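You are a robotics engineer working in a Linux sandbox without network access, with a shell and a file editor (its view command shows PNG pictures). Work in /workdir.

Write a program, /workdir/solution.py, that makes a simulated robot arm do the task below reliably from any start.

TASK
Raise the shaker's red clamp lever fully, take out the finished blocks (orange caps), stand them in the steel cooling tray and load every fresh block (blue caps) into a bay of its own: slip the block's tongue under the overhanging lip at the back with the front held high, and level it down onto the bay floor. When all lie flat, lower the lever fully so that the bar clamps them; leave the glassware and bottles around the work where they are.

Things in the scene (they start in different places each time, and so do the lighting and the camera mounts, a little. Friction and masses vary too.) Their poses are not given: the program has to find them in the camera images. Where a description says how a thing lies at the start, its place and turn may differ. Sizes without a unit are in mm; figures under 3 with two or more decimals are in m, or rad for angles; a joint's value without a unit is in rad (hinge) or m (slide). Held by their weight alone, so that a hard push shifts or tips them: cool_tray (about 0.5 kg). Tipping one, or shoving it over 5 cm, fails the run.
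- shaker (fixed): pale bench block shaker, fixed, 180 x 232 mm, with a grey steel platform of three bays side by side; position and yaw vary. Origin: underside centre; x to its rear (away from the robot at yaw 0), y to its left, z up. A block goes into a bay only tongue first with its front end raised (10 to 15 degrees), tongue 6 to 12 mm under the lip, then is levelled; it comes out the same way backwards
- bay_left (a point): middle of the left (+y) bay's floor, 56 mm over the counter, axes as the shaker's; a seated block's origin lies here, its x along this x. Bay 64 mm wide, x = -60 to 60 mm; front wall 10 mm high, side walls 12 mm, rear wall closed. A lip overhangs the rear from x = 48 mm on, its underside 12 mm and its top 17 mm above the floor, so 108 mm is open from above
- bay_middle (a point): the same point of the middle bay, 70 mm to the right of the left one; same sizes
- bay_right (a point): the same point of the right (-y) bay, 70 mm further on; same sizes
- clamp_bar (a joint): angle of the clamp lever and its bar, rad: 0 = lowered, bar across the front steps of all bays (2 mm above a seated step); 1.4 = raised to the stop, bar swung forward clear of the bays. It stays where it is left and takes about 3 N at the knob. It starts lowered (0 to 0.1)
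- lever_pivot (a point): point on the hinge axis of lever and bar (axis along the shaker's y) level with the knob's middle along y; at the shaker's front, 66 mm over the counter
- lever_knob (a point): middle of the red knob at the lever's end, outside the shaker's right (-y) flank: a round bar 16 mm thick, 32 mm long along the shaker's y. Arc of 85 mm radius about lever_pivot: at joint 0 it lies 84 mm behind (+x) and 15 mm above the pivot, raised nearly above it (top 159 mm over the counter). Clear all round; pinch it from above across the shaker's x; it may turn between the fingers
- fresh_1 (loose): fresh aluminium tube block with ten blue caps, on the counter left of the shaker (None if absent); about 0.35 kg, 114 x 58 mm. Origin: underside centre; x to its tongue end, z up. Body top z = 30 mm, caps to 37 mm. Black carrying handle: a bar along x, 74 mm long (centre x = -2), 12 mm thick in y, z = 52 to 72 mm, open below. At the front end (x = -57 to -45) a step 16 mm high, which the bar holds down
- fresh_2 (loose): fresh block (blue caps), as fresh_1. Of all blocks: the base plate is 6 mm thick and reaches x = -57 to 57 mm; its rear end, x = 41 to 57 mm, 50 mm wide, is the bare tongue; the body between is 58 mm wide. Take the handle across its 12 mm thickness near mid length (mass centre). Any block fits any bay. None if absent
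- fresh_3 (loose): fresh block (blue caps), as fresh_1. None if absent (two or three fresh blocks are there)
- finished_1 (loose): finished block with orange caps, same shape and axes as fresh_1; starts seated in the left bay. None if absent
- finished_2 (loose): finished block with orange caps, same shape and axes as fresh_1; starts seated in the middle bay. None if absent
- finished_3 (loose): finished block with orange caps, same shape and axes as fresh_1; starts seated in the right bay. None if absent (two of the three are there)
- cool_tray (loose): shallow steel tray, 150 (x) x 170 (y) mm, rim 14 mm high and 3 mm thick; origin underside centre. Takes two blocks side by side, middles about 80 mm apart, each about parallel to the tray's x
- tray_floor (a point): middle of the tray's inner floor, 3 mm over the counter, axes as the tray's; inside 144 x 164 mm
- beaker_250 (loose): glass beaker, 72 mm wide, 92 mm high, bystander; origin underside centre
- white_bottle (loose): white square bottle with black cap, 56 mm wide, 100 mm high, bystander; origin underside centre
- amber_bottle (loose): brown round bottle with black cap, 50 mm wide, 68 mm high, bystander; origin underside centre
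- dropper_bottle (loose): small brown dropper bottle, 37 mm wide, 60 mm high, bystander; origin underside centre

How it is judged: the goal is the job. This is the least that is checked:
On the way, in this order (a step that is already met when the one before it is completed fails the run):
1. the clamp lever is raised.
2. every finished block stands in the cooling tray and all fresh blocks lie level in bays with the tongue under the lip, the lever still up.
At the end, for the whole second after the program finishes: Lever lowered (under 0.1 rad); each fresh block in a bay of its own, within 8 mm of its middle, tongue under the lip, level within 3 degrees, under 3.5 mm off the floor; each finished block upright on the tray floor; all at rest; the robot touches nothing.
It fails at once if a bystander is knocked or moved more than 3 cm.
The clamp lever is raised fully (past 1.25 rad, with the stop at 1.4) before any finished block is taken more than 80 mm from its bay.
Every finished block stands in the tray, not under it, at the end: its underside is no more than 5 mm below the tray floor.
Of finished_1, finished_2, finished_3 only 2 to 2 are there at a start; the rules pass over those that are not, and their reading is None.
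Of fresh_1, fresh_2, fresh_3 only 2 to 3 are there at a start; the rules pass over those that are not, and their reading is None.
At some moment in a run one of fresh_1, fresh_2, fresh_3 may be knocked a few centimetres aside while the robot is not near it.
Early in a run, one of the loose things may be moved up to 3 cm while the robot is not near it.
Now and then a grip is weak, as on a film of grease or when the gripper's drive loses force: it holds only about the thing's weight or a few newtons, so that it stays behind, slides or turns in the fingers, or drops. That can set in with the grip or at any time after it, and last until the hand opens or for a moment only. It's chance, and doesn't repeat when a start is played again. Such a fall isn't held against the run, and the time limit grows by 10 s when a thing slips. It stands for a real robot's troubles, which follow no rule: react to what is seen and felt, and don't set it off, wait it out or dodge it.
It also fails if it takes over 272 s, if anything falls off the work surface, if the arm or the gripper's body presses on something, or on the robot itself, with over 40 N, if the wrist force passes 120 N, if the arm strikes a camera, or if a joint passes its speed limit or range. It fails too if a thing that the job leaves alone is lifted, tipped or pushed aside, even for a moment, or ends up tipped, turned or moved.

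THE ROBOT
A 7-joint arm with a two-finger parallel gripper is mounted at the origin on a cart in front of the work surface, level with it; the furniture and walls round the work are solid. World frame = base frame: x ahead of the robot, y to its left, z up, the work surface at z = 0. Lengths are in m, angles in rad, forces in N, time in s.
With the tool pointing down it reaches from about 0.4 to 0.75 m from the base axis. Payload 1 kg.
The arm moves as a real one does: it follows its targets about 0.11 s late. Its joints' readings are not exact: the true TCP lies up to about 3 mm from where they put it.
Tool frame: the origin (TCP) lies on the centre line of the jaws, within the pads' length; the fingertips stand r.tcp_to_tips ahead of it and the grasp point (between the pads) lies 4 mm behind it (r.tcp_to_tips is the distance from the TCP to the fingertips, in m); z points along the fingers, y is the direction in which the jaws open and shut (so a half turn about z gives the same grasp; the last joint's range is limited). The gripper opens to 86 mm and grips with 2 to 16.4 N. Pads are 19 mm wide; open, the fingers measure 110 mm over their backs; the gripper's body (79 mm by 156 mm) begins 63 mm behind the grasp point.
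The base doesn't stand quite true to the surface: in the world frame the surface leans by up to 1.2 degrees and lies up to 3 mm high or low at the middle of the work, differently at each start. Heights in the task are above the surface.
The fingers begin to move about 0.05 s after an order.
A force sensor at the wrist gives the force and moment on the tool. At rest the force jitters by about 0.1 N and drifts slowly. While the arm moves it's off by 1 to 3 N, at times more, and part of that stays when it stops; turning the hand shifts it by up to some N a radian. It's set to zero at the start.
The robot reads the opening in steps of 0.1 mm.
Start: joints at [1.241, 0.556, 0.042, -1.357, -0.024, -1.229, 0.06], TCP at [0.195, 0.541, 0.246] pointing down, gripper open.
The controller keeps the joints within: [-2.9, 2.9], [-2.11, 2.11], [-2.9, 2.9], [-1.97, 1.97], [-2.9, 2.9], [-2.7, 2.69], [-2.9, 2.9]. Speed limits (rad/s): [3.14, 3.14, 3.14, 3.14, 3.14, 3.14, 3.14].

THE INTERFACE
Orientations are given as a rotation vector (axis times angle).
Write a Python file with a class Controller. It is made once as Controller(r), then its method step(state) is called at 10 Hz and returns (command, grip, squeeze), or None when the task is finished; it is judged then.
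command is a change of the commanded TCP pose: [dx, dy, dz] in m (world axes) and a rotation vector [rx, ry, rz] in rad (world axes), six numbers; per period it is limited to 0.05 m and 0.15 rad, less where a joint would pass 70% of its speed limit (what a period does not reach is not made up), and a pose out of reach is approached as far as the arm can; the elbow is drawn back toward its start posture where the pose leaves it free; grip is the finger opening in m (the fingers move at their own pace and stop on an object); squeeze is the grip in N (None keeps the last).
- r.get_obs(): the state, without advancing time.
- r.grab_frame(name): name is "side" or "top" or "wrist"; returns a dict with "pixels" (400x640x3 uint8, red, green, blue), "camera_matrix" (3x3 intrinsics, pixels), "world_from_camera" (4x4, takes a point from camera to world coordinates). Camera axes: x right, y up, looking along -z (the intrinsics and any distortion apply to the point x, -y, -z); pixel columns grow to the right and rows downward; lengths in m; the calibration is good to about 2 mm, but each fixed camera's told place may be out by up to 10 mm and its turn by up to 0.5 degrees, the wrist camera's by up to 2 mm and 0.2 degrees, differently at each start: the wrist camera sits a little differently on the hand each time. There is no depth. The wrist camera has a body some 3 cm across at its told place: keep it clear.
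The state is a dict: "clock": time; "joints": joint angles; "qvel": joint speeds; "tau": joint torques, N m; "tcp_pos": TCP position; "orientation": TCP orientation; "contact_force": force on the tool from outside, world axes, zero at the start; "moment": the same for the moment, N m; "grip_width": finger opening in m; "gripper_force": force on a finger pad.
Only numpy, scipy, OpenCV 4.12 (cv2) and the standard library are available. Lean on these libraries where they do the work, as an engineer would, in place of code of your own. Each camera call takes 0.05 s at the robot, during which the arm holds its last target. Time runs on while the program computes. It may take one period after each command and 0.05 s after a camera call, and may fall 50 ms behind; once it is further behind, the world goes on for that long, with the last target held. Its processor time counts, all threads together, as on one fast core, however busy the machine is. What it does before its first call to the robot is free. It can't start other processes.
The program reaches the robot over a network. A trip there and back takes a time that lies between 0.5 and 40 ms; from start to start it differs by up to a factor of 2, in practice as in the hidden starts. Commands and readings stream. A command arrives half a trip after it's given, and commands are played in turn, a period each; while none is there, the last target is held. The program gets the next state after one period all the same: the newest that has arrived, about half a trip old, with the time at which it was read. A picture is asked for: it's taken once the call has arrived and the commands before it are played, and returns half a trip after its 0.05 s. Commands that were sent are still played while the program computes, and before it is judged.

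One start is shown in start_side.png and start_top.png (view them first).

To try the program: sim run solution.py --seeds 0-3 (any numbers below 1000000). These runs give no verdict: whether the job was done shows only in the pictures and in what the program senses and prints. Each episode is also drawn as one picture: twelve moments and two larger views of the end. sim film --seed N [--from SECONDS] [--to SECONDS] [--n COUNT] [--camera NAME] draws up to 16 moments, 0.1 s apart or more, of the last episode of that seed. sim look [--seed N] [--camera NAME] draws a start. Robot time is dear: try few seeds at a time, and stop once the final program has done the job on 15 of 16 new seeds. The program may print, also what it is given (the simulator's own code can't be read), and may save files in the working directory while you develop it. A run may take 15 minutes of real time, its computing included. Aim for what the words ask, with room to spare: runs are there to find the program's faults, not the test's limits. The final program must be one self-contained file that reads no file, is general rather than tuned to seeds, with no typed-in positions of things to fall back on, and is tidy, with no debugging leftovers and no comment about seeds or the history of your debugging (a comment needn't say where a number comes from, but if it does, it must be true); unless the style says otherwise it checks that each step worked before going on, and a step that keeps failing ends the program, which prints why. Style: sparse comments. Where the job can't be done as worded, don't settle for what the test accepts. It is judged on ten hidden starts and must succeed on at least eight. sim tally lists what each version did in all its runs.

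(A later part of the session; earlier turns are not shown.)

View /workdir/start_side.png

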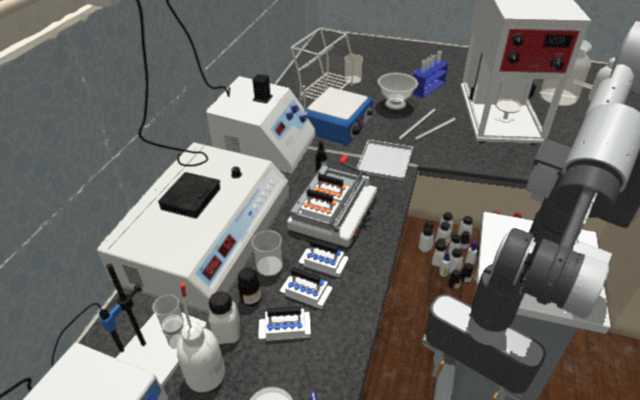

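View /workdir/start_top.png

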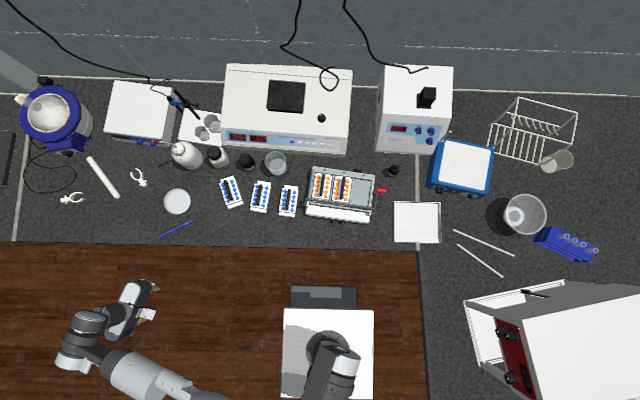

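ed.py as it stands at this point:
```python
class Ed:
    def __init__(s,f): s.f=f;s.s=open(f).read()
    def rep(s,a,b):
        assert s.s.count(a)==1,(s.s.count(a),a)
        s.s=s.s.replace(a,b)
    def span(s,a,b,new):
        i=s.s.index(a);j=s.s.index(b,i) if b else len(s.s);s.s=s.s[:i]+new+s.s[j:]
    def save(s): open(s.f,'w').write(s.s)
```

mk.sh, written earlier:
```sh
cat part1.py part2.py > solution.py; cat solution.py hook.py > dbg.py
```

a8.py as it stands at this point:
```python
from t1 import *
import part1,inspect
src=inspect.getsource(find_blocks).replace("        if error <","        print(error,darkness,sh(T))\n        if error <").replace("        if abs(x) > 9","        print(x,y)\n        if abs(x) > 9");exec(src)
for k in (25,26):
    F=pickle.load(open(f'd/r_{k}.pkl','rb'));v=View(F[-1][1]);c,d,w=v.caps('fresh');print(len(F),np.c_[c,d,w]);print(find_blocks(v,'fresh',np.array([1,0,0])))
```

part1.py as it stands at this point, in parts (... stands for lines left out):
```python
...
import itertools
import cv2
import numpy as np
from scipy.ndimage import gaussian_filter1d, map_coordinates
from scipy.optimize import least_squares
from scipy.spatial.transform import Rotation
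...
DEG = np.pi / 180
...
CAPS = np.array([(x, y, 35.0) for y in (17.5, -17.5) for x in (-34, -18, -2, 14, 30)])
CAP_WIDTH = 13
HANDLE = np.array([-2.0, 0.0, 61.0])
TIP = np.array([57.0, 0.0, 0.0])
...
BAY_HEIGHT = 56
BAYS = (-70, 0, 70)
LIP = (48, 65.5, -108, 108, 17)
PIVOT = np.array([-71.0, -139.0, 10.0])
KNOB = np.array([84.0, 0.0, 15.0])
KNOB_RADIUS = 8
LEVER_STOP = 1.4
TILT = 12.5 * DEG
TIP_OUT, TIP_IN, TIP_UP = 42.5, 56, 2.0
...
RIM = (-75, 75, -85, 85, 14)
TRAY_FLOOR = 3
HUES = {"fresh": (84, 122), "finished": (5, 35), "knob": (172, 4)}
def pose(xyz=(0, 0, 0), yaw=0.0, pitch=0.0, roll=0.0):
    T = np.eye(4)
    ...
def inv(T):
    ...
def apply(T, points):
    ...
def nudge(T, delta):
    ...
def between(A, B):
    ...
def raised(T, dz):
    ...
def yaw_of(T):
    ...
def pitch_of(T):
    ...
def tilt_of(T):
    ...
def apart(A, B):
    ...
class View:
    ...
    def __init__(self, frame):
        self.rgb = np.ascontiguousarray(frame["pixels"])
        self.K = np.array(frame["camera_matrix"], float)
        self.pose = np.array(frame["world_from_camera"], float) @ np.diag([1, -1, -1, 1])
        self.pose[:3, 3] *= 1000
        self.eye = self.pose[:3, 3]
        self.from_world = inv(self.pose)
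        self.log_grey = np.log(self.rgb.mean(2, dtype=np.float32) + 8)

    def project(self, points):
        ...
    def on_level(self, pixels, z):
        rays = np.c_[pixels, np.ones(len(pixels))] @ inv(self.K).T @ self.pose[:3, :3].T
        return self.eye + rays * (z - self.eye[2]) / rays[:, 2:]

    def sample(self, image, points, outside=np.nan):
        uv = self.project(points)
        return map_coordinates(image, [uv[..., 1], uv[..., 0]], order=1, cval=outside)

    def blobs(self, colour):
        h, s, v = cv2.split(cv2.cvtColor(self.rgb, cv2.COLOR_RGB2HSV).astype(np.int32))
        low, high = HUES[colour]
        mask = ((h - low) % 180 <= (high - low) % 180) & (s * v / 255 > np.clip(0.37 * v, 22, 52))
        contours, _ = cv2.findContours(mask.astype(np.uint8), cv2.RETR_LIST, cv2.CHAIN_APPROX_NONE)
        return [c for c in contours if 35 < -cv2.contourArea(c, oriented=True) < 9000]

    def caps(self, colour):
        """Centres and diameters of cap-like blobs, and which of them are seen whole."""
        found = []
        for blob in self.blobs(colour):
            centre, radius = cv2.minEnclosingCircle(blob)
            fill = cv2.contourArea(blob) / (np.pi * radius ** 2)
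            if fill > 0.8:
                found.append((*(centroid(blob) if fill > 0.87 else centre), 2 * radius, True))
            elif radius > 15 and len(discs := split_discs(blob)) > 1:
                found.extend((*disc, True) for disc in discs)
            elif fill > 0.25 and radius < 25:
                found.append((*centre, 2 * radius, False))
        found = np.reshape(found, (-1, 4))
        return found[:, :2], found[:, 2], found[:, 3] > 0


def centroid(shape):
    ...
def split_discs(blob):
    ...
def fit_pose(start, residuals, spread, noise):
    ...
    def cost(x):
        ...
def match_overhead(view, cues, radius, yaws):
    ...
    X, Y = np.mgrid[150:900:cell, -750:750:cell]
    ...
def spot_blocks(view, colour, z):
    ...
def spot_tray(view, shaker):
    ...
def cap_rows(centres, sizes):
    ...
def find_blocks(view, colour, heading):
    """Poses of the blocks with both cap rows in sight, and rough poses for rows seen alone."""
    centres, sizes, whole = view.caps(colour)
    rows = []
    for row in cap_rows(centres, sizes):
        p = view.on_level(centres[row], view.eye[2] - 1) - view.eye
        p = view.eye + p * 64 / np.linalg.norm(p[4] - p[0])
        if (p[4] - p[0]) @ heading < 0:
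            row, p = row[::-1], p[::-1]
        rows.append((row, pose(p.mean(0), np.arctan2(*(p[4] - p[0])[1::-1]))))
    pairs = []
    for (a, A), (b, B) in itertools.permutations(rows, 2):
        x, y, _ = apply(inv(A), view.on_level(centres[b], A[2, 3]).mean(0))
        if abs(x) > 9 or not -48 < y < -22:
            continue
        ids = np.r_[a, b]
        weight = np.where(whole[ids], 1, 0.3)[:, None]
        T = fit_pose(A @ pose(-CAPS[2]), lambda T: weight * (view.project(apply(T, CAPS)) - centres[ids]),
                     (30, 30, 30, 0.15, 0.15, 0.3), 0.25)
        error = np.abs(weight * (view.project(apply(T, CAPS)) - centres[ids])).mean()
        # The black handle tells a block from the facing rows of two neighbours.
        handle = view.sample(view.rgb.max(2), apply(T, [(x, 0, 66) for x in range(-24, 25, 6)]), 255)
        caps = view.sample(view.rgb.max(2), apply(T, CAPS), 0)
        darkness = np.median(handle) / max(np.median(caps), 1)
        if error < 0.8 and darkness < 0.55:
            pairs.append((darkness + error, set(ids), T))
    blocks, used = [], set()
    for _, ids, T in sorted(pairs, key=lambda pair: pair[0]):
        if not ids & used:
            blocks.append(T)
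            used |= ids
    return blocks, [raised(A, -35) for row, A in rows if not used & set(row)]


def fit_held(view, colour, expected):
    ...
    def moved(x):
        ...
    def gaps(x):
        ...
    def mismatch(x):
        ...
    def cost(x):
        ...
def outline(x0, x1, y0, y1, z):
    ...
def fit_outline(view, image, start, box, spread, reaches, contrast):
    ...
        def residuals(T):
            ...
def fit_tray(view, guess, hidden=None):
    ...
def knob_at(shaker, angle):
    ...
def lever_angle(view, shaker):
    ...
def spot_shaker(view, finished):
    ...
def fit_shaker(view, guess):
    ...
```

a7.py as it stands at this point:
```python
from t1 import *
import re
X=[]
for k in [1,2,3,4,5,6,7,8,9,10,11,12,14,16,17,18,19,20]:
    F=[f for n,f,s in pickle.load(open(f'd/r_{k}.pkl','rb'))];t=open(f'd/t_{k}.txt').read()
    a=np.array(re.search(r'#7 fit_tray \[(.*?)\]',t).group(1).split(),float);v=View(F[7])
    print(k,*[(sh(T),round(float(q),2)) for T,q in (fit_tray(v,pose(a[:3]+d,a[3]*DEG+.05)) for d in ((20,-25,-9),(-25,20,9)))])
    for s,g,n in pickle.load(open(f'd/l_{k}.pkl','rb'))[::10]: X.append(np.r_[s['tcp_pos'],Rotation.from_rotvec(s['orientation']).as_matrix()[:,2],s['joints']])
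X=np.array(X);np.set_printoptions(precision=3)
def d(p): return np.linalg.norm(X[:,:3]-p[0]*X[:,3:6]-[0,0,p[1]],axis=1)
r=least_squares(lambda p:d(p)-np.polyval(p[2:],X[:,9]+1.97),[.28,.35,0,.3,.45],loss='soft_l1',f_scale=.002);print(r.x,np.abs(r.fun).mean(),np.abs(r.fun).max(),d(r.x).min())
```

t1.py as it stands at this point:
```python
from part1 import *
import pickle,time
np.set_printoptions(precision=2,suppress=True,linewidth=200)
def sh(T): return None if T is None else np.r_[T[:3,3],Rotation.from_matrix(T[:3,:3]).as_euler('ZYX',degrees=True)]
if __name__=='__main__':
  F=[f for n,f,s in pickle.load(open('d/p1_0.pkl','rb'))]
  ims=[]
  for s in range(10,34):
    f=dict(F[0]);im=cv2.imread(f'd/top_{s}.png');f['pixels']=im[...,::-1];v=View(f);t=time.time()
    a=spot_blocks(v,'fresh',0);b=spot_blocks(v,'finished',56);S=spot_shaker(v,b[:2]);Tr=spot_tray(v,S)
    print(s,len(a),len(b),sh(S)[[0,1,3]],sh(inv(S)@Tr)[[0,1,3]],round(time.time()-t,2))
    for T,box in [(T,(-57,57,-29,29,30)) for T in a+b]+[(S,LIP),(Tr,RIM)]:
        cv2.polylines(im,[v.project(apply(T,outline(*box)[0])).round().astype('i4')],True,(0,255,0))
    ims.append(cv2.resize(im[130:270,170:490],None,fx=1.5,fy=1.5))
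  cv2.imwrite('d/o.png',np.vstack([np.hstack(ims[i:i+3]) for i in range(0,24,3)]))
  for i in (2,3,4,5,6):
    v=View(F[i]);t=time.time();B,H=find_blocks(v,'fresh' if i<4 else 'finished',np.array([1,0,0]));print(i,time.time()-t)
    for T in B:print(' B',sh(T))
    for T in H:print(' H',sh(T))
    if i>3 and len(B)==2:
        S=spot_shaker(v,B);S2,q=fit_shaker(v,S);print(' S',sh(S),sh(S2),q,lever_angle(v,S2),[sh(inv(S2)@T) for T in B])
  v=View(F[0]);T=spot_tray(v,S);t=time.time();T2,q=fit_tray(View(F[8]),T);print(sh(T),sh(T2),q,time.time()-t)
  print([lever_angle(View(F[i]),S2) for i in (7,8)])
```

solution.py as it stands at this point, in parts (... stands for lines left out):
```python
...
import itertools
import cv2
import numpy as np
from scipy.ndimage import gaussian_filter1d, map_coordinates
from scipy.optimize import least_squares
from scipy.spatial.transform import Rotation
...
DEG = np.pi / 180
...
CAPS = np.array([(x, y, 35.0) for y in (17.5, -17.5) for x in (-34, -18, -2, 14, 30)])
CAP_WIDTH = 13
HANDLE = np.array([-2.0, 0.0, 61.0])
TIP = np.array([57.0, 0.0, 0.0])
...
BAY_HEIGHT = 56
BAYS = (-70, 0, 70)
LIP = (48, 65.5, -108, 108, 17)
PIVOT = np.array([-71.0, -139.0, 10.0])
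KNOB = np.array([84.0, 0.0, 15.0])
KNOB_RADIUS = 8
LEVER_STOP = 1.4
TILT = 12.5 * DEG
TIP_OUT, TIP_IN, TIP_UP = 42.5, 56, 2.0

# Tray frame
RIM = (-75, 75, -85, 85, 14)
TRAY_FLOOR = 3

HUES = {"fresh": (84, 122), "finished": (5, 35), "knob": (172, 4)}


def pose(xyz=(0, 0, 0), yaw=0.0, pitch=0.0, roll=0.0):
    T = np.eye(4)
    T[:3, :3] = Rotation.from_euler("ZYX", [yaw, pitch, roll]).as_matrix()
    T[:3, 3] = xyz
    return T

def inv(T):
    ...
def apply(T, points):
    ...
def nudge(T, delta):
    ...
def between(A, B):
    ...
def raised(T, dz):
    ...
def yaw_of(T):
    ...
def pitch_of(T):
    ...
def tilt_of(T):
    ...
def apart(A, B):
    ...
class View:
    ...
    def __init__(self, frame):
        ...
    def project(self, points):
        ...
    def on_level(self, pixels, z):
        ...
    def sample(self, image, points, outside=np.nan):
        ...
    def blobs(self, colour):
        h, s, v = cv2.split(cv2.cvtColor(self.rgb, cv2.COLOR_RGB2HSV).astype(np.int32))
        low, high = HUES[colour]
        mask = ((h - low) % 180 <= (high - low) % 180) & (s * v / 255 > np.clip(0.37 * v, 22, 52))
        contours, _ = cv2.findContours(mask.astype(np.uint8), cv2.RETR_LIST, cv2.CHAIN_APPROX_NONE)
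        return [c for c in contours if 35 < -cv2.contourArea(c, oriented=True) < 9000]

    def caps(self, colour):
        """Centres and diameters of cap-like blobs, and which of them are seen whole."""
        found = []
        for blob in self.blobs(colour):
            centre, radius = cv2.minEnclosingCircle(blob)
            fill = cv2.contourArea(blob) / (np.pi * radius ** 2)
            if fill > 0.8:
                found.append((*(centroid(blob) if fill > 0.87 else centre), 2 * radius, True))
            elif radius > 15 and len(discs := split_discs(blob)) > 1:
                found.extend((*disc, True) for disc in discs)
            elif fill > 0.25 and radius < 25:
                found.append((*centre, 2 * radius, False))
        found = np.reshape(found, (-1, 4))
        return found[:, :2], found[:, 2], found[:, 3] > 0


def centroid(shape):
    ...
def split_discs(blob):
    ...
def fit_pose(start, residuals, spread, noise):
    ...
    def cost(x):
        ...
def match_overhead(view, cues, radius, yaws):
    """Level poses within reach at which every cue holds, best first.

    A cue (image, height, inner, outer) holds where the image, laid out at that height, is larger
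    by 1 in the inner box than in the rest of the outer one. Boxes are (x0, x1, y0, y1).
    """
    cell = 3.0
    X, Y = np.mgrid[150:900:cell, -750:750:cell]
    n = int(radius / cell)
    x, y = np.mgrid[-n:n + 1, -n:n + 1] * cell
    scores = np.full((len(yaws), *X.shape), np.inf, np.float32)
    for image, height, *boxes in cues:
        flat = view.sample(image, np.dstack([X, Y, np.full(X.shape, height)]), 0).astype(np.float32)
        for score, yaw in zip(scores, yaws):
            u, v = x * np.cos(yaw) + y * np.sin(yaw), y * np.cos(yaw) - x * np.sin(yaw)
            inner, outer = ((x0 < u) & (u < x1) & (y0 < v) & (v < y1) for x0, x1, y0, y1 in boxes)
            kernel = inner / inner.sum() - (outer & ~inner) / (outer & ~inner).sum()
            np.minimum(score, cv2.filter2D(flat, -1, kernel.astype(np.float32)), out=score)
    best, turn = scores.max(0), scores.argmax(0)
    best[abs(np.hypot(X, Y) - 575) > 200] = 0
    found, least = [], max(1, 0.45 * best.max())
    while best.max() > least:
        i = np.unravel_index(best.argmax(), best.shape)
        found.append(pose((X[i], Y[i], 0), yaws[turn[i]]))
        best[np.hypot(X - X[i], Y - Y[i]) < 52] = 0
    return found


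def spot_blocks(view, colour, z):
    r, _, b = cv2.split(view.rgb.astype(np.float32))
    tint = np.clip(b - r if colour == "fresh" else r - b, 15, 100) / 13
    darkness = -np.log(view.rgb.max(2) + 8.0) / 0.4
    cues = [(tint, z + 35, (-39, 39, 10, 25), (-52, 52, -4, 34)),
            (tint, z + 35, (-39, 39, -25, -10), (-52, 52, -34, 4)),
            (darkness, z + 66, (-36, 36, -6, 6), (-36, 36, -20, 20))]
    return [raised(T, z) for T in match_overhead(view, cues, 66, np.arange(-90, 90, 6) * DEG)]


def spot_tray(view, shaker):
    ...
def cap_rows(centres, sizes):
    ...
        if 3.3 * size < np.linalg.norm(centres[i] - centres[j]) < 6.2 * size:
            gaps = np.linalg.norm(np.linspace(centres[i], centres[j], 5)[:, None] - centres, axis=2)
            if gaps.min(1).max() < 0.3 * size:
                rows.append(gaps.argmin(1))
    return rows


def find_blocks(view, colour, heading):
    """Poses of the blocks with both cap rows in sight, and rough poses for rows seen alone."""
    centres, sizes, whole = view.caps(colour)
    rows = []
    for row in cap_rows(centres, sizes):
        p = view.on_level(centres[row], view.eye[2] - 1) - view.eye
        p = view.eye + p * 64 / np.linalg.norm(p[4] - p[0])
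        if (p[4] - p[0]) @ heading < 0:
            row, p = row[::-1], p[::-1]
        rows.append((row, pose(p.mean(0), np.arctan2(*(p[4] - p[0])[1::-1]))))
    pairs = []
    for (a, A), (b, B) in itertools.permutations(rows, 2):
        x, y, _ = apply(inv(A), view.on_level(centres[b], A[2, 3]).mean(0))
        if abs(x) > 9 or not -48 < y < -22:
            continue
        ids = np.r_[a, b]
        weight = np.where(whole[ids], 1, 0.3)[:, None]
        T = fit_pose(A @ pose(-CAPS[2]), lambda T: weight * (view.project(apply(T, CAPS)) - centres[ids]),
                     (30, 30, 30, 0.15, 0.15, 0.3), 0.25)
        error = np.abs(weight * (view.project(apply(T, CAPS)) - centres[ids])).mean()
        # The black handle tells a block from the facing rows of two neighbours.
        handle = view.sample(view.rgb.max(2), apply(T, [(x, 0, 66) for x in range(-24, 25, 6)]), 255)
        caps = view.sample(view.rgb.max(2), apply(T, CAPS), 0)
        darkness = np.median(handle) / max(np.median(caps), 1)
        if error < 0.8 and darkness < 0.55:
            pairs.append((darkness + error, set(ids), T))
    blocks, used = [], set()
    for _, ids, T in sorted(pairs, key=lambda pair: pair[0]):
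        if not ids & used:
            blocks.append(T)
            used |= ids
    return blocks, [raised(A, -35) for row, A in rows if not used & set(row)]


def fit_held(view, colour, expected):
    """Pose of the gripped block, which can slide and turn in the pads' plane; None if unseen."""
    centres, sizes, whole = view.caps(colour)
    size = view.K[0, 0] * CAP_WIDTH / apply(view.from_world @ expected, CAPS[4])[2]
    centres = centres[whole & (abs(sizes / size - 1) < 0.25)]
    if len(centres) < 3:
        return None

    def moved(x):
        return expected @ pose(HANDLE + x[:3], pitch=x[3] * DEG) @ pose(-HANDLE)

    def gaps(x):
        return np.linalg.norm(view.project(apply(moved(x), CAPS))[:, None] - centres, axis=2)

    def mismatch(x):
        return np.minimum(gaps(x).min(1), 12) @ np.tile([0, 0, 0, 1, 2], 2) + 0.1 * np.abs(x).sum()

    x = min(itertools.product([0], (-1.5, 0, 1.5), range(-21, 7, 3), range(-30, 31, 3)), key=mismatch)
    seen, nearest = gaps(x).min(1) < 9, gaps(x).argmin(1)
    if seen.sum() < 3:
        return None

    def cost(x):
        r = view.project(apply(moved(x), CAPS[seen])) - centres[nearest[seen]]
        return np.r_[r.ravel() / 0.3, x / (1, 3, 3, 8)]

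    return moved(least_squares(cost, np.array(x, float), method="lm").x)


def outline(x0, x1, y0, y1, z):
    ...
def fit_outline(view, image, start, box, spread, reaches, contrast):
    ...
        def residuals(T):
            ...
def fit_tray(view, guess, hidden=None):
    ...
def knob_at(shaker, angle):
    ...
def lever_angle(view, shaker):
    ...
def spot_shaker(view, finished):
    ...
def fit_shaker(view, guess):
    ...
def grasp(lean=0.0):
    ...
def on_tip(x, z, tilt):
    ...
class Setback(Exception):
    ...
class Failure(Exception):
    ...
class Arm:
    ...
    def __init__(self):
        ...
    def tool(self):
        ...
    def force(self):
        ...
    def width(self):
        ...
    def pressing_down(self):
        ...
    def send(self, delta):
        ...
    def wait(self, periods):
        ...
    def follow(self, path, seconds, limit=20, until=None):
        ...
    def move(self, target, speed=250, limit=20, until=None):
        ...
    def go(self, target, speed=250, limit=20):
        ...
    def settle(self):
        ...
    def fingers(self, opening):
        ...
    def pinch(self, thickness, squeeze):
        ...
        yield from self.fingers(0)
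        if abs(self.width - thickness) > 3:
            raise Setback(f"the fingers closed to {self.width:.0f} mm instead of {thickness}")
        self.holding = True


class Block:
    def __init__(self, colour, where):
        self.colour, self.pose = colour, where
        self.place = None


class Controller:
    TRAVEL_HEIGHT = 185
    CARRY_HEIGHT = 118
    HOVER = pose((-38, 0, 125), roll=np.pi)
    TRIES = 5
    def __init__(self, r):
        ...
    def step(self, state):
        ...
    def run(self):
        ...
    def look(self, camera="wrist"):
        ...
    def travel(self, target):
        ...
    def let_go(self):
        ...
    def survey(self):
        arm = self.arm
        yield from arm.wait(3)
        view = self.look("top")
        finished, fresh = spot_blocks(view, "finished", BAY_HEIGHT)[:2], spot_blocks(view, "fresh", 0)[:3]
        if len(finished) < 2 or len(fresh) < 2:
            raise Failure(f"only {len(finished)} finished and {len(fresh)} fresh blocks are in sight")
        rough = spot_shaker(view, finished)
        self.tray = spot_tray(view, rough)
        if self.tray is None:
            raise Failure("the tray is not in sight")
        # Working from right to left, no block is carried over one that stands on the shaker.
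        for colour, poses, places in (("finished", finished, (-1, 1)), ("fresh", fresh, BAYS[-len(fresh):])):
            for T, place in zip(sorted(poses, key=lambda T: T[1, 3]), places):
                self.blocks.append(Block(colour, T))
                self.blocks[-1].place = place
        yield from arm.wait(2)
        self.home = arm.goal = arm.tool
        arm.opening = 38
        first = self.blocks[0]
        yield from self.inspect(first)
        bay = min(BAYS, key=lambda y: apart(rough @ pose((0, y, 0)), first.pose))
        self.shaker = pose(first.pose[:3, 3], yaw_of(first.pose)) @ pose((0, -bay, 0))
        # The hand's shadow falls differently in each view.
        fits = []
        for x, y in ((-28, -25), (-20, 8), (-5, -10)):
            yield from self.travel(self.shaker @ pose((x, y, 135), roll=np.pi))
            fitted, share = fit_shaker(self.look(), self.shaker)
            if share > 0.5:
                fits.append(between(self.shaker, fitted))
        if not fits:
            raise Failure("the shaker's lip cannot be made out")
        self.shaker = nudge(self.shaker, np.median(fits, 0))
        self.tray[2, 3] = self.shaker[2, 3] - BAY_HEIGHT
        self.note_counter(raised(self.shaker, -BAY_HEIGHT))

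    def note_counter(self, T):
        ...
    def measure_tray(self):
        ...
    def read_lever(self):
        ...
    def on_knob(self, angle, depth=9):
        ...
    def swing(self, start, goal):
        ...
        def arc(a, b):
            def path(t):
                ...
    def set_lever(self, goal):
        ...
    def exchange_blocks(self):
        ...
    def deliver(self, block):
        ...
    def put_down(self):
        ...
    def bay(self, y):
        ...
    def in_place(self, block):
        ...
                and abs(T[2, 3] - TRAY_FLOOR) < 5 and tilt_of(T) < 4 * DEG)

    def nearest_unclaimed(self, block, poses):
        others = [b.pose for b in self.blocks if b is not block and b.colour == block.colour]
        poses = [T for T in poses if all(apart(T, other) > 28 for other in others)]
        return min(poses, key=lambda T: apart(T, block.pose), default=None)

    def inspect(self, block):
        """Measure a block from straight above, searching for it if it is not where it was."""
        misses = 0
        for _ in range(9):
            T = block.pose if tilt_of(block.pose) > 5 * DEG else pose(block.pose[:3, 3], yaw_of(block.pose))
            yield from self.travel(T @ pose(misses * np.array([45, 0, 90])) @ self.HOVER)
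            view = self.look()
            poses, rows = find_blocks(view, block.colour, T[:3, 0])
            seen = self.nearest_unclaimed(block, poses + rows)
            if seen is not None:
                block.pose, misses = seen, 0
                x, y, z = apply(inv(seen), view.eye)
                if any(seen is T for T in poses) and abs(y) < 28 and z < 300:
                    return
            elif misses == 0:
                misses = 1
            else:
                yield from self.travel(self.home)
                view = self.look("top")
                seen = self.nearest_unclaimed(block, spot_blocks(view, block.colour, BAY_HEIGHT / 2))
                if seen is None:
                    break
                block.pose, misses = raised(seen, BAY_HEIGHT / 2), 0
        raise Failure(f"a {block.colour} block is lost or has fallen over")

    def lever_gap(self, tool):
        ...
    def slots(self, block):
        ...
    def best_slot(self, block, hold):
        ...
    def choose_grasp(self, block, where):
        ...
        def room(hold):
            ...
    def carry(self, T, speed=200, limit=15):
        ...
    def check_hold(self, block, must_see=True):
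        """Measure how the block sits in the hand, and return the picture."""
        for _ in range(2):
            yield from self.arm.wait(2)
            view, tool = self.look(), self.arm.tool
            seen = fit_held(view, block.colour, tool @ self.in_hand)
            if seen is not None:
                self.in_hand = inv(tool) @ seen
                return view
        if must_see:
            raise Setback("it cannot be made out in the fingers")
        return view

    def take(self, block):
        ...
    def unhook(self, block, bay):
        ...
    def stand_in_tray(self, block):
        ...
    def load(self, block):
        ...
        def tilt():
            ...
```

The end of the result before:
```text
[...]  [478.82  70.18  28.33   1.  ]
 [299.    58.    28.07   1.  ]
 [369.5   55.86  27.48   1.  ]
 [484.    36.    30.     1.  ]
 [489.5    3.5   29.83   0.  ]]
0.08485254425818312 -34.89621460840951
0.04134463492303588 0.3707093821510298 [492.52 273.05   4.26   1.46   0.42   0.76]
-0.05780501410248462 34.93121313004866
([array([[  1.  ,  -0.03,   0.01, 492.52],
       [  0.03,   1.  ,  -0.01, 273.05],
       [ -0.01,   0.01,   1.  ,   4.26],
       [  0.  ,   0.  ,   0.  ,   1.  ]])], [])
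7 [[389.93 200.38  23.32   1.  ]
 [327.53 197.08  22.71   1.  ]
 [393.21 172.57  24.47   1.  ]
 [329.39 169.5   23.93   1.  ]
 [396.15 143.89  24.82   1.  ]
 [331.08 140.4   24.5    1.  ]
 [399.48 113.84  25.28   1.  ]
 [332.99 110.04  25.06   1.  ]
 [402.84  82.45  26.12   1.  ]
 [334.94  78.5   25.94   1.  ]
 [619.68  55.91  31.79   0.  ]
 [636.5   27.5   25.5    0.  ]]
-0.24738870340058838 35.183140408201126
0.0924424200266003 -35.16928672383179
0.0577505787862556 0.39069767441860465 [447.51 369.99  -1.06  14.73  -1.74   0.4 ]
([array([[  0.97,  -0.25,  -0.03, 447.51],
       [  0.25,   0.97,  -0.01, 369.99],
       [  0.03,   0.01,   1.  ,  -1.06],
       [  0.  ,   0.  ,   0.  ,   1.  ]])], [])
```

```bash
cd /workdir; sim run dbg.py --seeds 103,104; sed -i 's/(25,26)/(27,28)/' a8.py; python3 a8.py; tail -4 d/t_27.txt d/t_28.txt 2>/dev/null; python3 - <<'E'
import pickle,cv2,numpy as np
im=[pickle.load(open(f'd/r_{k}.pkl','rb'))[-1][1]['pixels'][...,::-1] for k in (25,26,27,28)]
cv2.imwrite('d/o.png',np.vstack([np.hstack(im[i:i+2]) for i in range(0,len(im),2)]))
E
```

View /workdir/d/o.png

```text
seed 103: ran (94.11 s, 2.13 s of it while the program computed)
  peaks (forces smoothed over 0.04 s; joint_speed as a share of its limit): {'wrist_N': 12.26, 'joint_speed': 0.35}
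  printed:
    Stopped: a fresh block is lost or has fallen over.
    log 28
seed 104: ran (95.36 s, 2.16 s of it while the program computed)
  peaks (forces smoothed over 0.04 s; joint_speed as a share of its limit): {'wrist_N': 13.37, 'joint_speed': 0.34}
  printed:
    Stopped: a fresh block is lost or has fallen over.
    log 27
seed 103 drawn, picture: /workdir/pics/film_39_103.png
seed 104 drawn, picture: /workdir/pics/film_39_104.png
2 run
40 [[276.74 200.32  24.65   1.  ]
 [340.39 200.22  24.09   1.  ]
 [340.59 171.52  23.87   1.  ]
 [275.93 171.57  24.11   1.  ]
 [340.94 141.94  24.32   1.  ]
 [274.91 142.01  24.3    1.  ]
 [341.23 111.59  25.08   1.  ]
 [274.   111.74  25.52   1.  ]
 [341.6   79.74  25.1    1.  ]
 [272.78  79.78  26.05   1.  ]]
-0.010808758340033364 -34.93382024032172
0.0966197102432254 0.6720647773279352 [492.11 272.32   3.22   1.57   0.8   -0.05]
0.03181834807139694 34.95059800909493
([], [array([[  1.  ,  -0.03,   0.  , 490.21],
       [  0.03,   1.  ,   0.  , 289.75],
       [  0.  ,   0.  ,   1.  ,   3.91],
       [  0.  ,   0.  ,   0.  ,   1.  ]]), array([[  1.  ,  -0.03,   0.  , 491.13],
       [  0.03,   1.  ,   0.  , 254.83],
       [  0.  ,   0.  ,   1.  ,   3.8 ],
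       [  0.  ,   0.  ,   0.  ,   1.  ]])])
41 [[403.53 199.39  24.2    1.  ]
 [339.7  199.56  23.71   1.  ]
 [340.12 171.46  24.6    1.  ]
 [404.47 171.06  25.13   1.  ]
 [406.32 141.95  25.67   1.  ]
 [340.39 141.66  23.98   1.  ]
 [407.87 111.19  25.66   1.  ]
 [340.72 111.15  24.41   1.  ]
 [409.5   79.    26.93   1.  ]
 [341.08  79.33  25.43   1.  ]]
0.1316258622608757 34.93320459141364
0.05052164999642628 -34.973214938934035
0.10414785176968948 0.6680161943319838 [446.34 369.5   -2.18  14.65   0.28   0.2 ]
([], [array([[  0.97,  -0.26,   0.  , 449.05],
       [  0.26,   0.97,   0.  , 352.07],
       [  0.  ,   0.  ,   1.  ,  -1.83],
       [  0.  ,   0.  ,   0.  ,   1.  ]]), array([[  0.97,  -0.25,   0.  , 440.17],
       [  0.25,   0.97,   0.  , 385.85],
       [  0.  ,   0.  ,   1.  ,  -2.09],
       [  0.  ,   0.  ,   0.  ,   1.  ]])])
```

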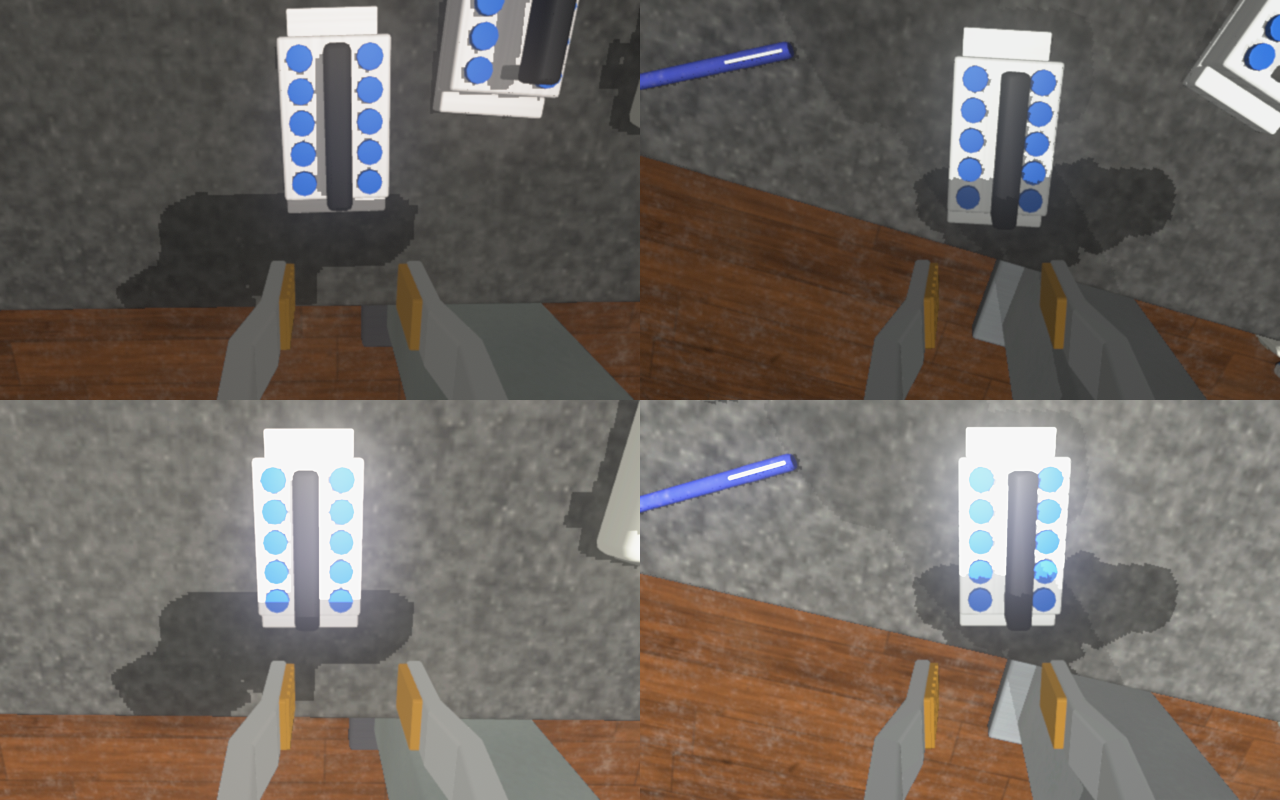

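```bash
cd /workdir; cp part1.py old1.py; python3 - <<'E'
from ed import Ed
e=Ed('part1.py')
e.rep('''    def blobs(self, colour):
        h, s, v = cv2.split(cv2.cvtColor(self.rgb, cv2.COLOR_RGB2HSV).astype(np.int32))
''','''    def blobs(self, colour, chroma=52):
        h, s, v = self.hsv
''')
e.rep("        self.log_grey =","        self.hsv = cv2.split(cv2.cvtColor(self.rgb, cv2.COLOR_RGB2HSV).astype(np.int32))\n        self.log_grey =")
e.rep("np.clip(0.37 * v, 22, 52)","np.clip(0.37 * v, 20, chroma)")
e.rep('''seen whole."""
        found = []
        for blob in self.blobs(colour):''','''seen whole."""
        # Glare washes the caps out, so fainter colours are tried as well.
        found = max((self.discs(colour, chroma) for chroma in (52, 34, 20)),
                    key=lambda discs: np.sum((discs[:, 2] > 17) & (discs[:, 3] > 0)))
        return found[:, :2], found[:, 2], found[:, 3] > 0

    def discs(self, colour, chroma):
        found = []
        for blob in self.blobs(colour, chroma):''')
e.rep('''        found = np.reshape(found, (-1, 4))
        return found[:, :2], found[:, 2], found[:, 3] > 0
''','''        return np.reshape(found, (-1, 4))
''')
e.span("        # The black handle","            pairs.append",'''        # The black handle tells a block from the facing rows of two neighbours; glare greys it.
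        value = view.hsv[2]
        handle = view.sample(value, apply(T, [(x, 0, 66) for x in range(-24, 25, 6)]), 255)
        darkness = np.median(handle) / max(np.median(view.sample(value, apply(T, CAPS), 0)), 1)
        glare = np.median(view.sample(value, apply(T, [(49, y, 6) for y in (-8, 0, 8)]), 255)) > 235
        if error < 0.8 and darkness < (0.95 if glare else 0.6):
''')
e.save()
E
sh mk.sh; cat > t4.py <<'E'
from t1 import *
import re,old1
from multiprocessing import Pool
def one(k):
    F=pickle.load(open(f'd/r_{k}.pkl','rb'));t=open(f'd/t_{k}.txt').read();D=[]
    for i,col in re.findall(r'#(\d+) in_place (\w+)',t)+([(j,'fresh') for j in range(-8,0)] if k in(5,27,28) else []):
        f=F[int(i)][1];v=View(f);h=v.pose[:3,1]*-1
        a,b=[min(m(V(f),col,h)[0],key=lambda T:apart(T,v.pose),default=None) for m,V in((find_blocks,View),(old1.find_blocks,old1.View))]
        if a is None: print(k,i,'MISSED')
        elif b is None: print(k,i,'new',sh(a))
        else:
            d=sh(inv(b)@a);D.append(d)
            if abs(d).max()>1: print(k,i,d)
    return D
if __name__=='__main__':
    D=np.array(sum(Pool(4).map(one,range(29)),[]));print(len(D),abs(D).max(0))
E
python3 t4.py
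for s in $(seq 200 259); do p=$(sim look --seed $s --camera top | awk '{print $2}'); mv $p d/top_$s.png; done
cat > t5.py <<'E'
from t1 import *
from multiprocessing import Pool
F=[f for n,f,s in pickle.load(open('d/p1_0.pkl','rb'))]
def one(s):
    f=dict(F[0]);im=cv2.imread(f'd/top_{s}.png');f['pixels']=im[...,::-1].copy();v=View(f)
    a=spot_blocks(v,'fresh',0);b=spot_blocks(v,'finished',56)
    if len(a) not in(2,3) or len(b)!=2: print(s,len(a),len(b))
    S=spot_shaker(v,b[:2]);Tr=spot_tray(v,S)
    for T,box in [(T,(-57,57,-29,29,30)) for T in a]+[(S,LIP),(Tr,RIM)]:
        cv2.polylines(im,[v.project(apply(T,outline(*box)[0])).round().astype('i4')],True,(0,255,0))
    return im[140:270,180:480]
if __name__=='__main__':
    ims=Pool(4).map(one,range(200,260));cv2.imwrite('d/o.png',np.vstack([np.hstack(ims[i:i+5]) for i in range(0,60,5)]))
E
python3 t5.py
```

View /workdir/d/o.png

```text
18 21 [-0.35  0.92 -0.07 -0.08  0.51  1.61]
27 8 [-1.    0.56 -1.07 -0.13  1.57  0.94]
27 -8 new [491.87 272.28   2.9    1.52   1.14  -0.19]
27 -7 new [492.09 272.33   3.17   1.56   0.85  -0.07]
27 -6 new [491.95 272.41   3.02   1.62   1.05   0.03]
27 -5 new [491.92 272.32   3.13   1.6    1.12  -0.09]
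27 -4 new [492.24 272.68   3.17   1.47   0.54   0.53]
27 -3 new [491.82 272.27   2.97   1.53   1.26  -0.15]
27 -2 new [492.19 272.55   3.37   1.57   0.67   0.31]
27 -1 new [492.11 272.32   3.22   1.57   0.8   -0.05]
6 13 MISSED
28 -8 new [446.4  369.31  -2.35  14.63   0.18  -0.1 ]
28 -7 new [446.24 369.25  -2.45  14.67   0.49  -0.12]
28 -6 new [446.45 369.48  -2.01  14.72   0.18   0.1 ]
28 -5 new [446.45 369.38  -2.28  14.66   0.15  -0.01]
28 -4 new [446.39 369.51  -2.24  14.63   0.14   0.2 ]
28 -3 new [446.52 369.45  -2.05  14.64  -0.     0.08]
28 -2 new [446.5  369.47  -2.14  14.66   0.05   0.14]
28 -1 new [446.34 369.5   -2.18  14.65   0.28   0.2 ]
284 [1.   0.92 1.07 0.16 1.57 1.61]
249 2 3
```

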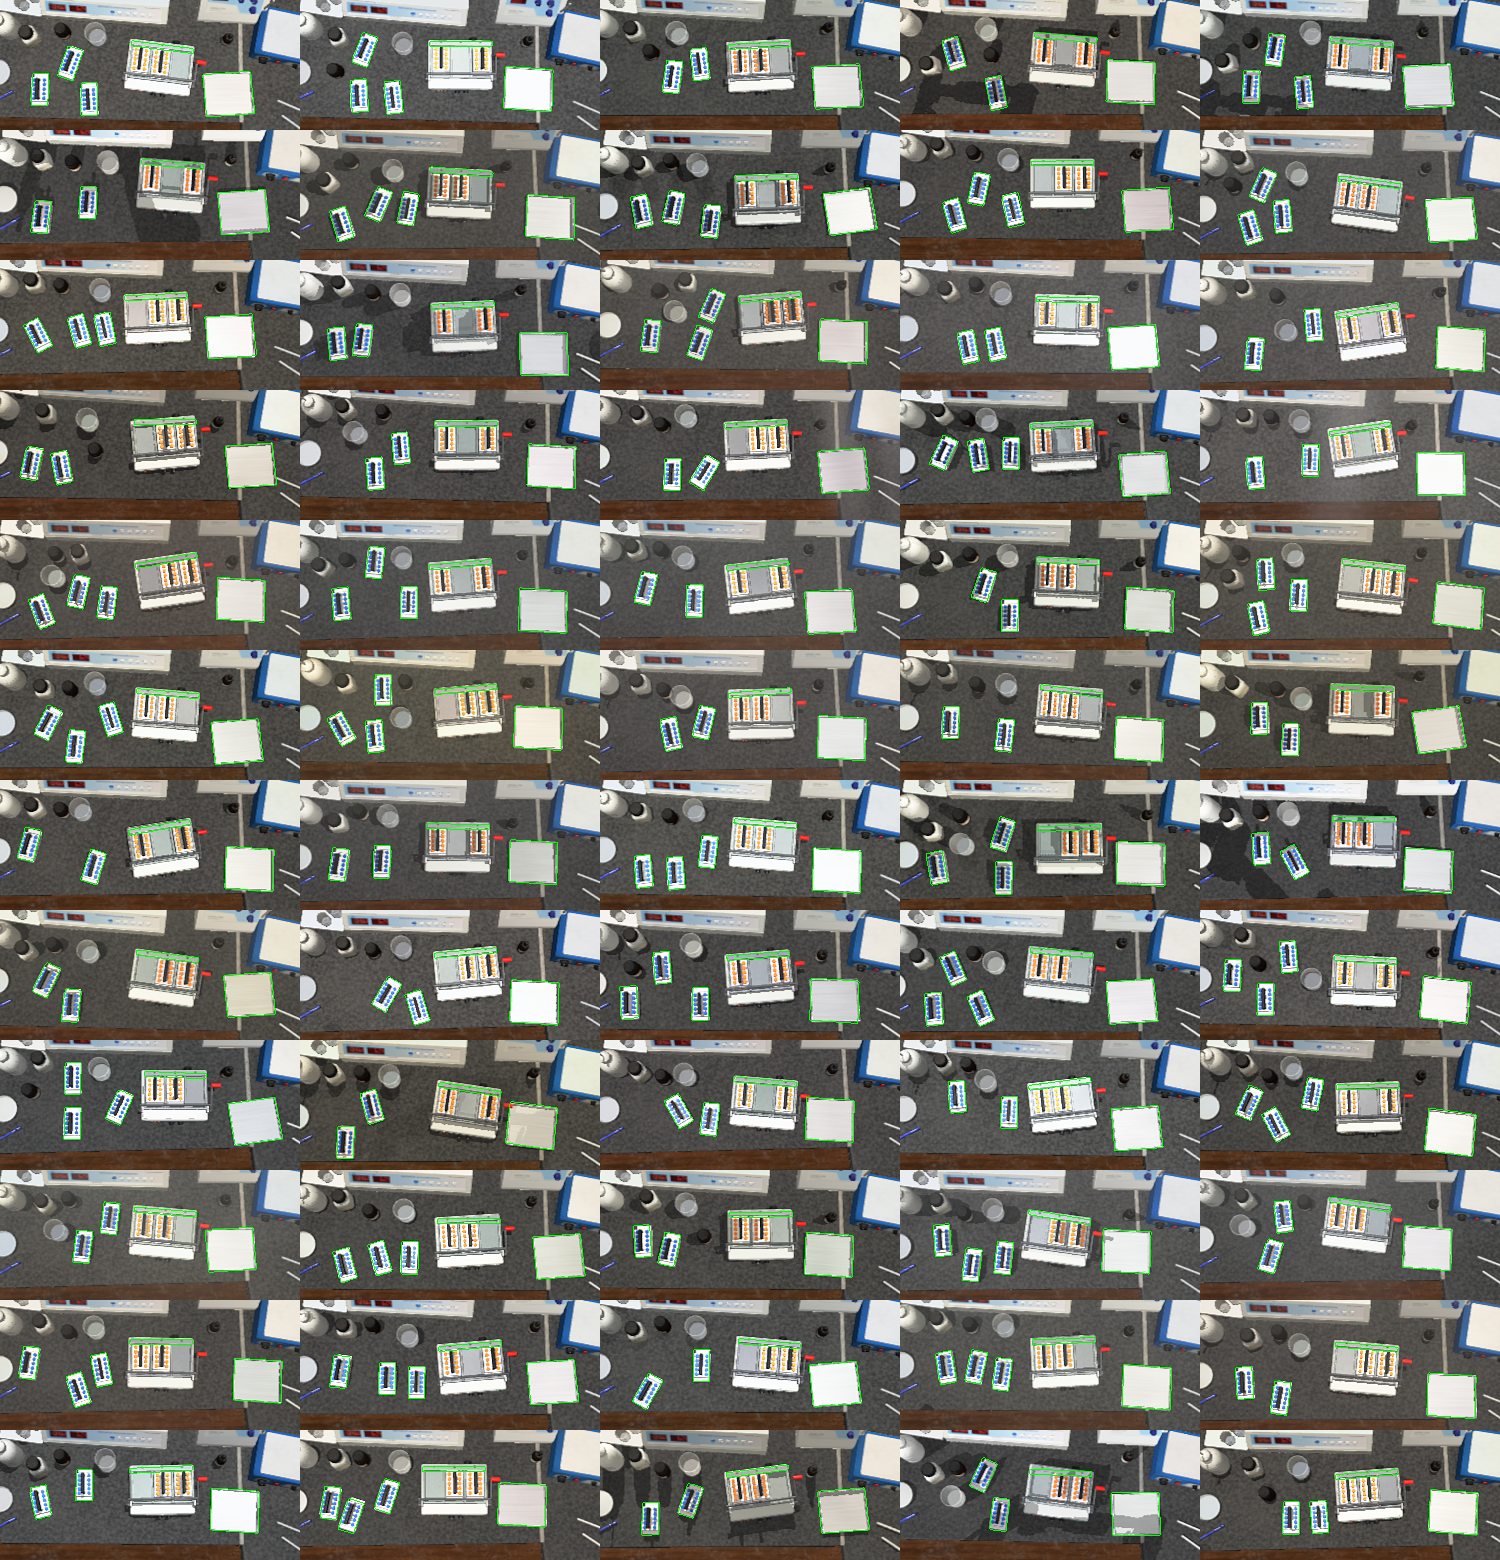

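```bash
cd /workdir; python3 - <<'E'
from ed import Ed
e=Ed('part1.py')
e.span("        # Glare washes","        found = []\n        for blob in self.blobs(colour, chroma)","")
e.rep("def caps(self, colour):","def caps(self, colour, chroma):")
e.rep('''        return np.reshape(found, (-1, 4))
''','''        found = np.reshape(found, (-1, 4))
        return found[:, :2], found[:, 2], found[:, 3] > 0
''')
e.rep("chroma=52","chroma=CHROMAS[0]")
e.rep('"knob": (172, 4)}\n','"knob": (172, 4)}\nCHROMAS = (52, 34, 20)  # the fainter thresholds are for caps washed out by glare\n')
e.rep("def find_blocks(view, colour, heading):","def find_blocks(view, colour, heading, chroma=CHROMAS[0]):")
e.rep("def fit_held(view, colour, expected):","def fit_held(view, colour, expected, chroma):")
e.s=e.s.replace("view.caps(colour)","view.caps(colour, chroma)")
e.rep('''    return [raised(T, z) for T in match_overhead(view, cues, 66, np.arange(-90, 90, 6) * DEG)]''','''    blocks = []
    for T in match_overhead(view, cues, 66, np.arange(-90, 90, 6) * DEG):
        if all((abs(inv(other) @ T)[:2, 3] > (78, 48)).any() for other in blocks):
            blocks.append(raised(T, z))
    return blocks''')
e.rep("0.45 * best.max()","0.5 * best.max()")
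e.save()
e=Ed('part2.py')
e.rep('''            poses, rows = find_blocks(view, block.colour, T[:3, 0])
            seen = self.nearest_unclaimed(block, poses + rows)
''','''            seen, exact = self.recognise(block, view)
''')
e.rep("if any(seen is T for T in poses) and abs(y)","if exact and abs(y)")
e.rep('''    def inspect(self''','''    def recognise(self, block, view):
        """The block's pose in a wrist picture, or None, and whether both cap rows went into it."""
        rough = []
        for chroma in CHROMAS:
            poses, rows = find_blocks(view, block.colour, block.pose[:3, 0], chroma)
            seen = self.nearest_unclaimed(block, poses + rows)
            if any(seen is T for T in poses):
                return seen, True
            rough += rows
        return self.nearest_unclaimed(block, rough), False

    def inspect(self''')
e.rep('''            seen = fit_held(view, block.colour, tool @ self.in_hand)
            if seen is not None:
                self.in_hand = inv(tool) @ seen
                return view
''','''            for chroma in CHROMAS:
                seen = fit_held(view, block.colour, tool @ self.in_hand, chroma)
                if seen is not None:
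                    self.in_hand = inv(tool) @ seen
                    return view
''')
e.rep('''    def __init__(self, colour, where):
        self.colour, self.pose = colour, where
        self.place = None
''','''    """A block's last known pose and its place: a bay's y, or the sign of a side of the tray."""

    def __init__(self, colour, where, place):
        self.colour, self.pose, self.place = colour, where, place
''')
e.rep('''Block(colour, T))
                self.blocks[-1].place = place
''','''Block(colour, T, place))
''')
e.save()
E
sh mk.sh; python3 t4.py | grep -v new; python3 t5.py; sim run solution.py --seeds 103,104,300-305
```

```text
285 [0.13 0.15 0.02 0.01 0.19 0.25]
249 2 3
seed 103: ran (140.39 s, 2.06 s of it while the program computed)
  peaks (forces smoothed over 0.04 s; joint_speed as a share of its limit): {'wrist_N': 21.03, 'joint_speed': 0.35}
  printed:
    Retrying a fresh block: it slid in the fingers.
    Done: finished blocks in the tray, fresh blocks clamped.
seed 104: ran (133.77 s, 2.03 s of it while the program computed)
  peaks (forces smoothed over 0.04 s; joint_speed as a share of its limit): {'wrist_N': 19.4, 'joint_speed': 0.34}
  printed:
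    Retrying a fresh block: it slid in the fingers.
    Done: finished blocks in the tray, fresh blocks clamped.
seed 300: ran (144.3 s, 2.12 s of it while the program computed)
  peaks (forces smoothed over 0.04 s; joint_speed as a share of its limit): {'wrist_N': 20.7, 'joint_speed': 0.36}
  printed:
    Done: finished blocks in the tray, fresh blocks clamped.
seed 301: ran (125.47 s, 2.11 s of it while the program computed)
  peaks (forces smoothed over 0.04 s; joint_speed as a share of its limit): {'wrist_N': 20.21, 'joint_speed': 0.35}
  printed:
    Done: finished blocks in the tray, fresh blocks clamped.
seed 302: ran (125.89 s, 2.02 s of it while the program computed)
  peaks (forces smoothed over 0.04 s; joint_speed as a share of its limit): {'wrist_N': 18.4, 'joint_speed': 0.35}
  printed:
    Done: finished blocks in the tray, fresh blocks clamped.
seed 303: ran (153.74 s, 1.98 s of it while the program computed)
  peaks (forces smoothed over 0.04 s; joint_speed as a share of its limit): {'wrist_N': 25.87, 'joint_speed': 0.34}
  printed:
    Retrying a finished block: its front did not come up.
    Done: finished blocks in the tray, fresh blocks clamped.
seed 304: ran (146.74 s, 2.02 s of it while the program computed)
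  peaks (forces smoothed over 0.04 s; joint_speed as a share of its limit): {'wrist_N': 21.02, 'joint_speed': 0.37}
  printed:
    Done: finished blocks in the tray, fresh blocks clamped.
seed 305: ran (157.86 s, 2.13 s of it while the program computed)
  peaks (forces smoothed over 0.04 s; joint_speed as a share of its limit): {'wrist_N': 19.25, 'joint_speed': 0.36}
  printed:
    Done: finished blocks in the tray, fresh blocks clamped.
seed 103 drawn, picture: /workdir/pics/film_47_103.png
seed 104 drawn, picture: /workdir/pics/film_47_104.png
seed 300 drawn, picture: /workdir/pics/film_47_300.png
seed 301 drawn, picture: /workdir/pics/film_47_301.png
seed 302 drawn, picture: /workdir/pics/film_47_302.png
seed 303 drawn, picture: /workdir/pics/film_47_303.png
seed 304 drawn, picture: /workdir/pics/film_47_304.png
seed 305 drawn, picture: /workdir/pics/film_47_305.png
8 run
```

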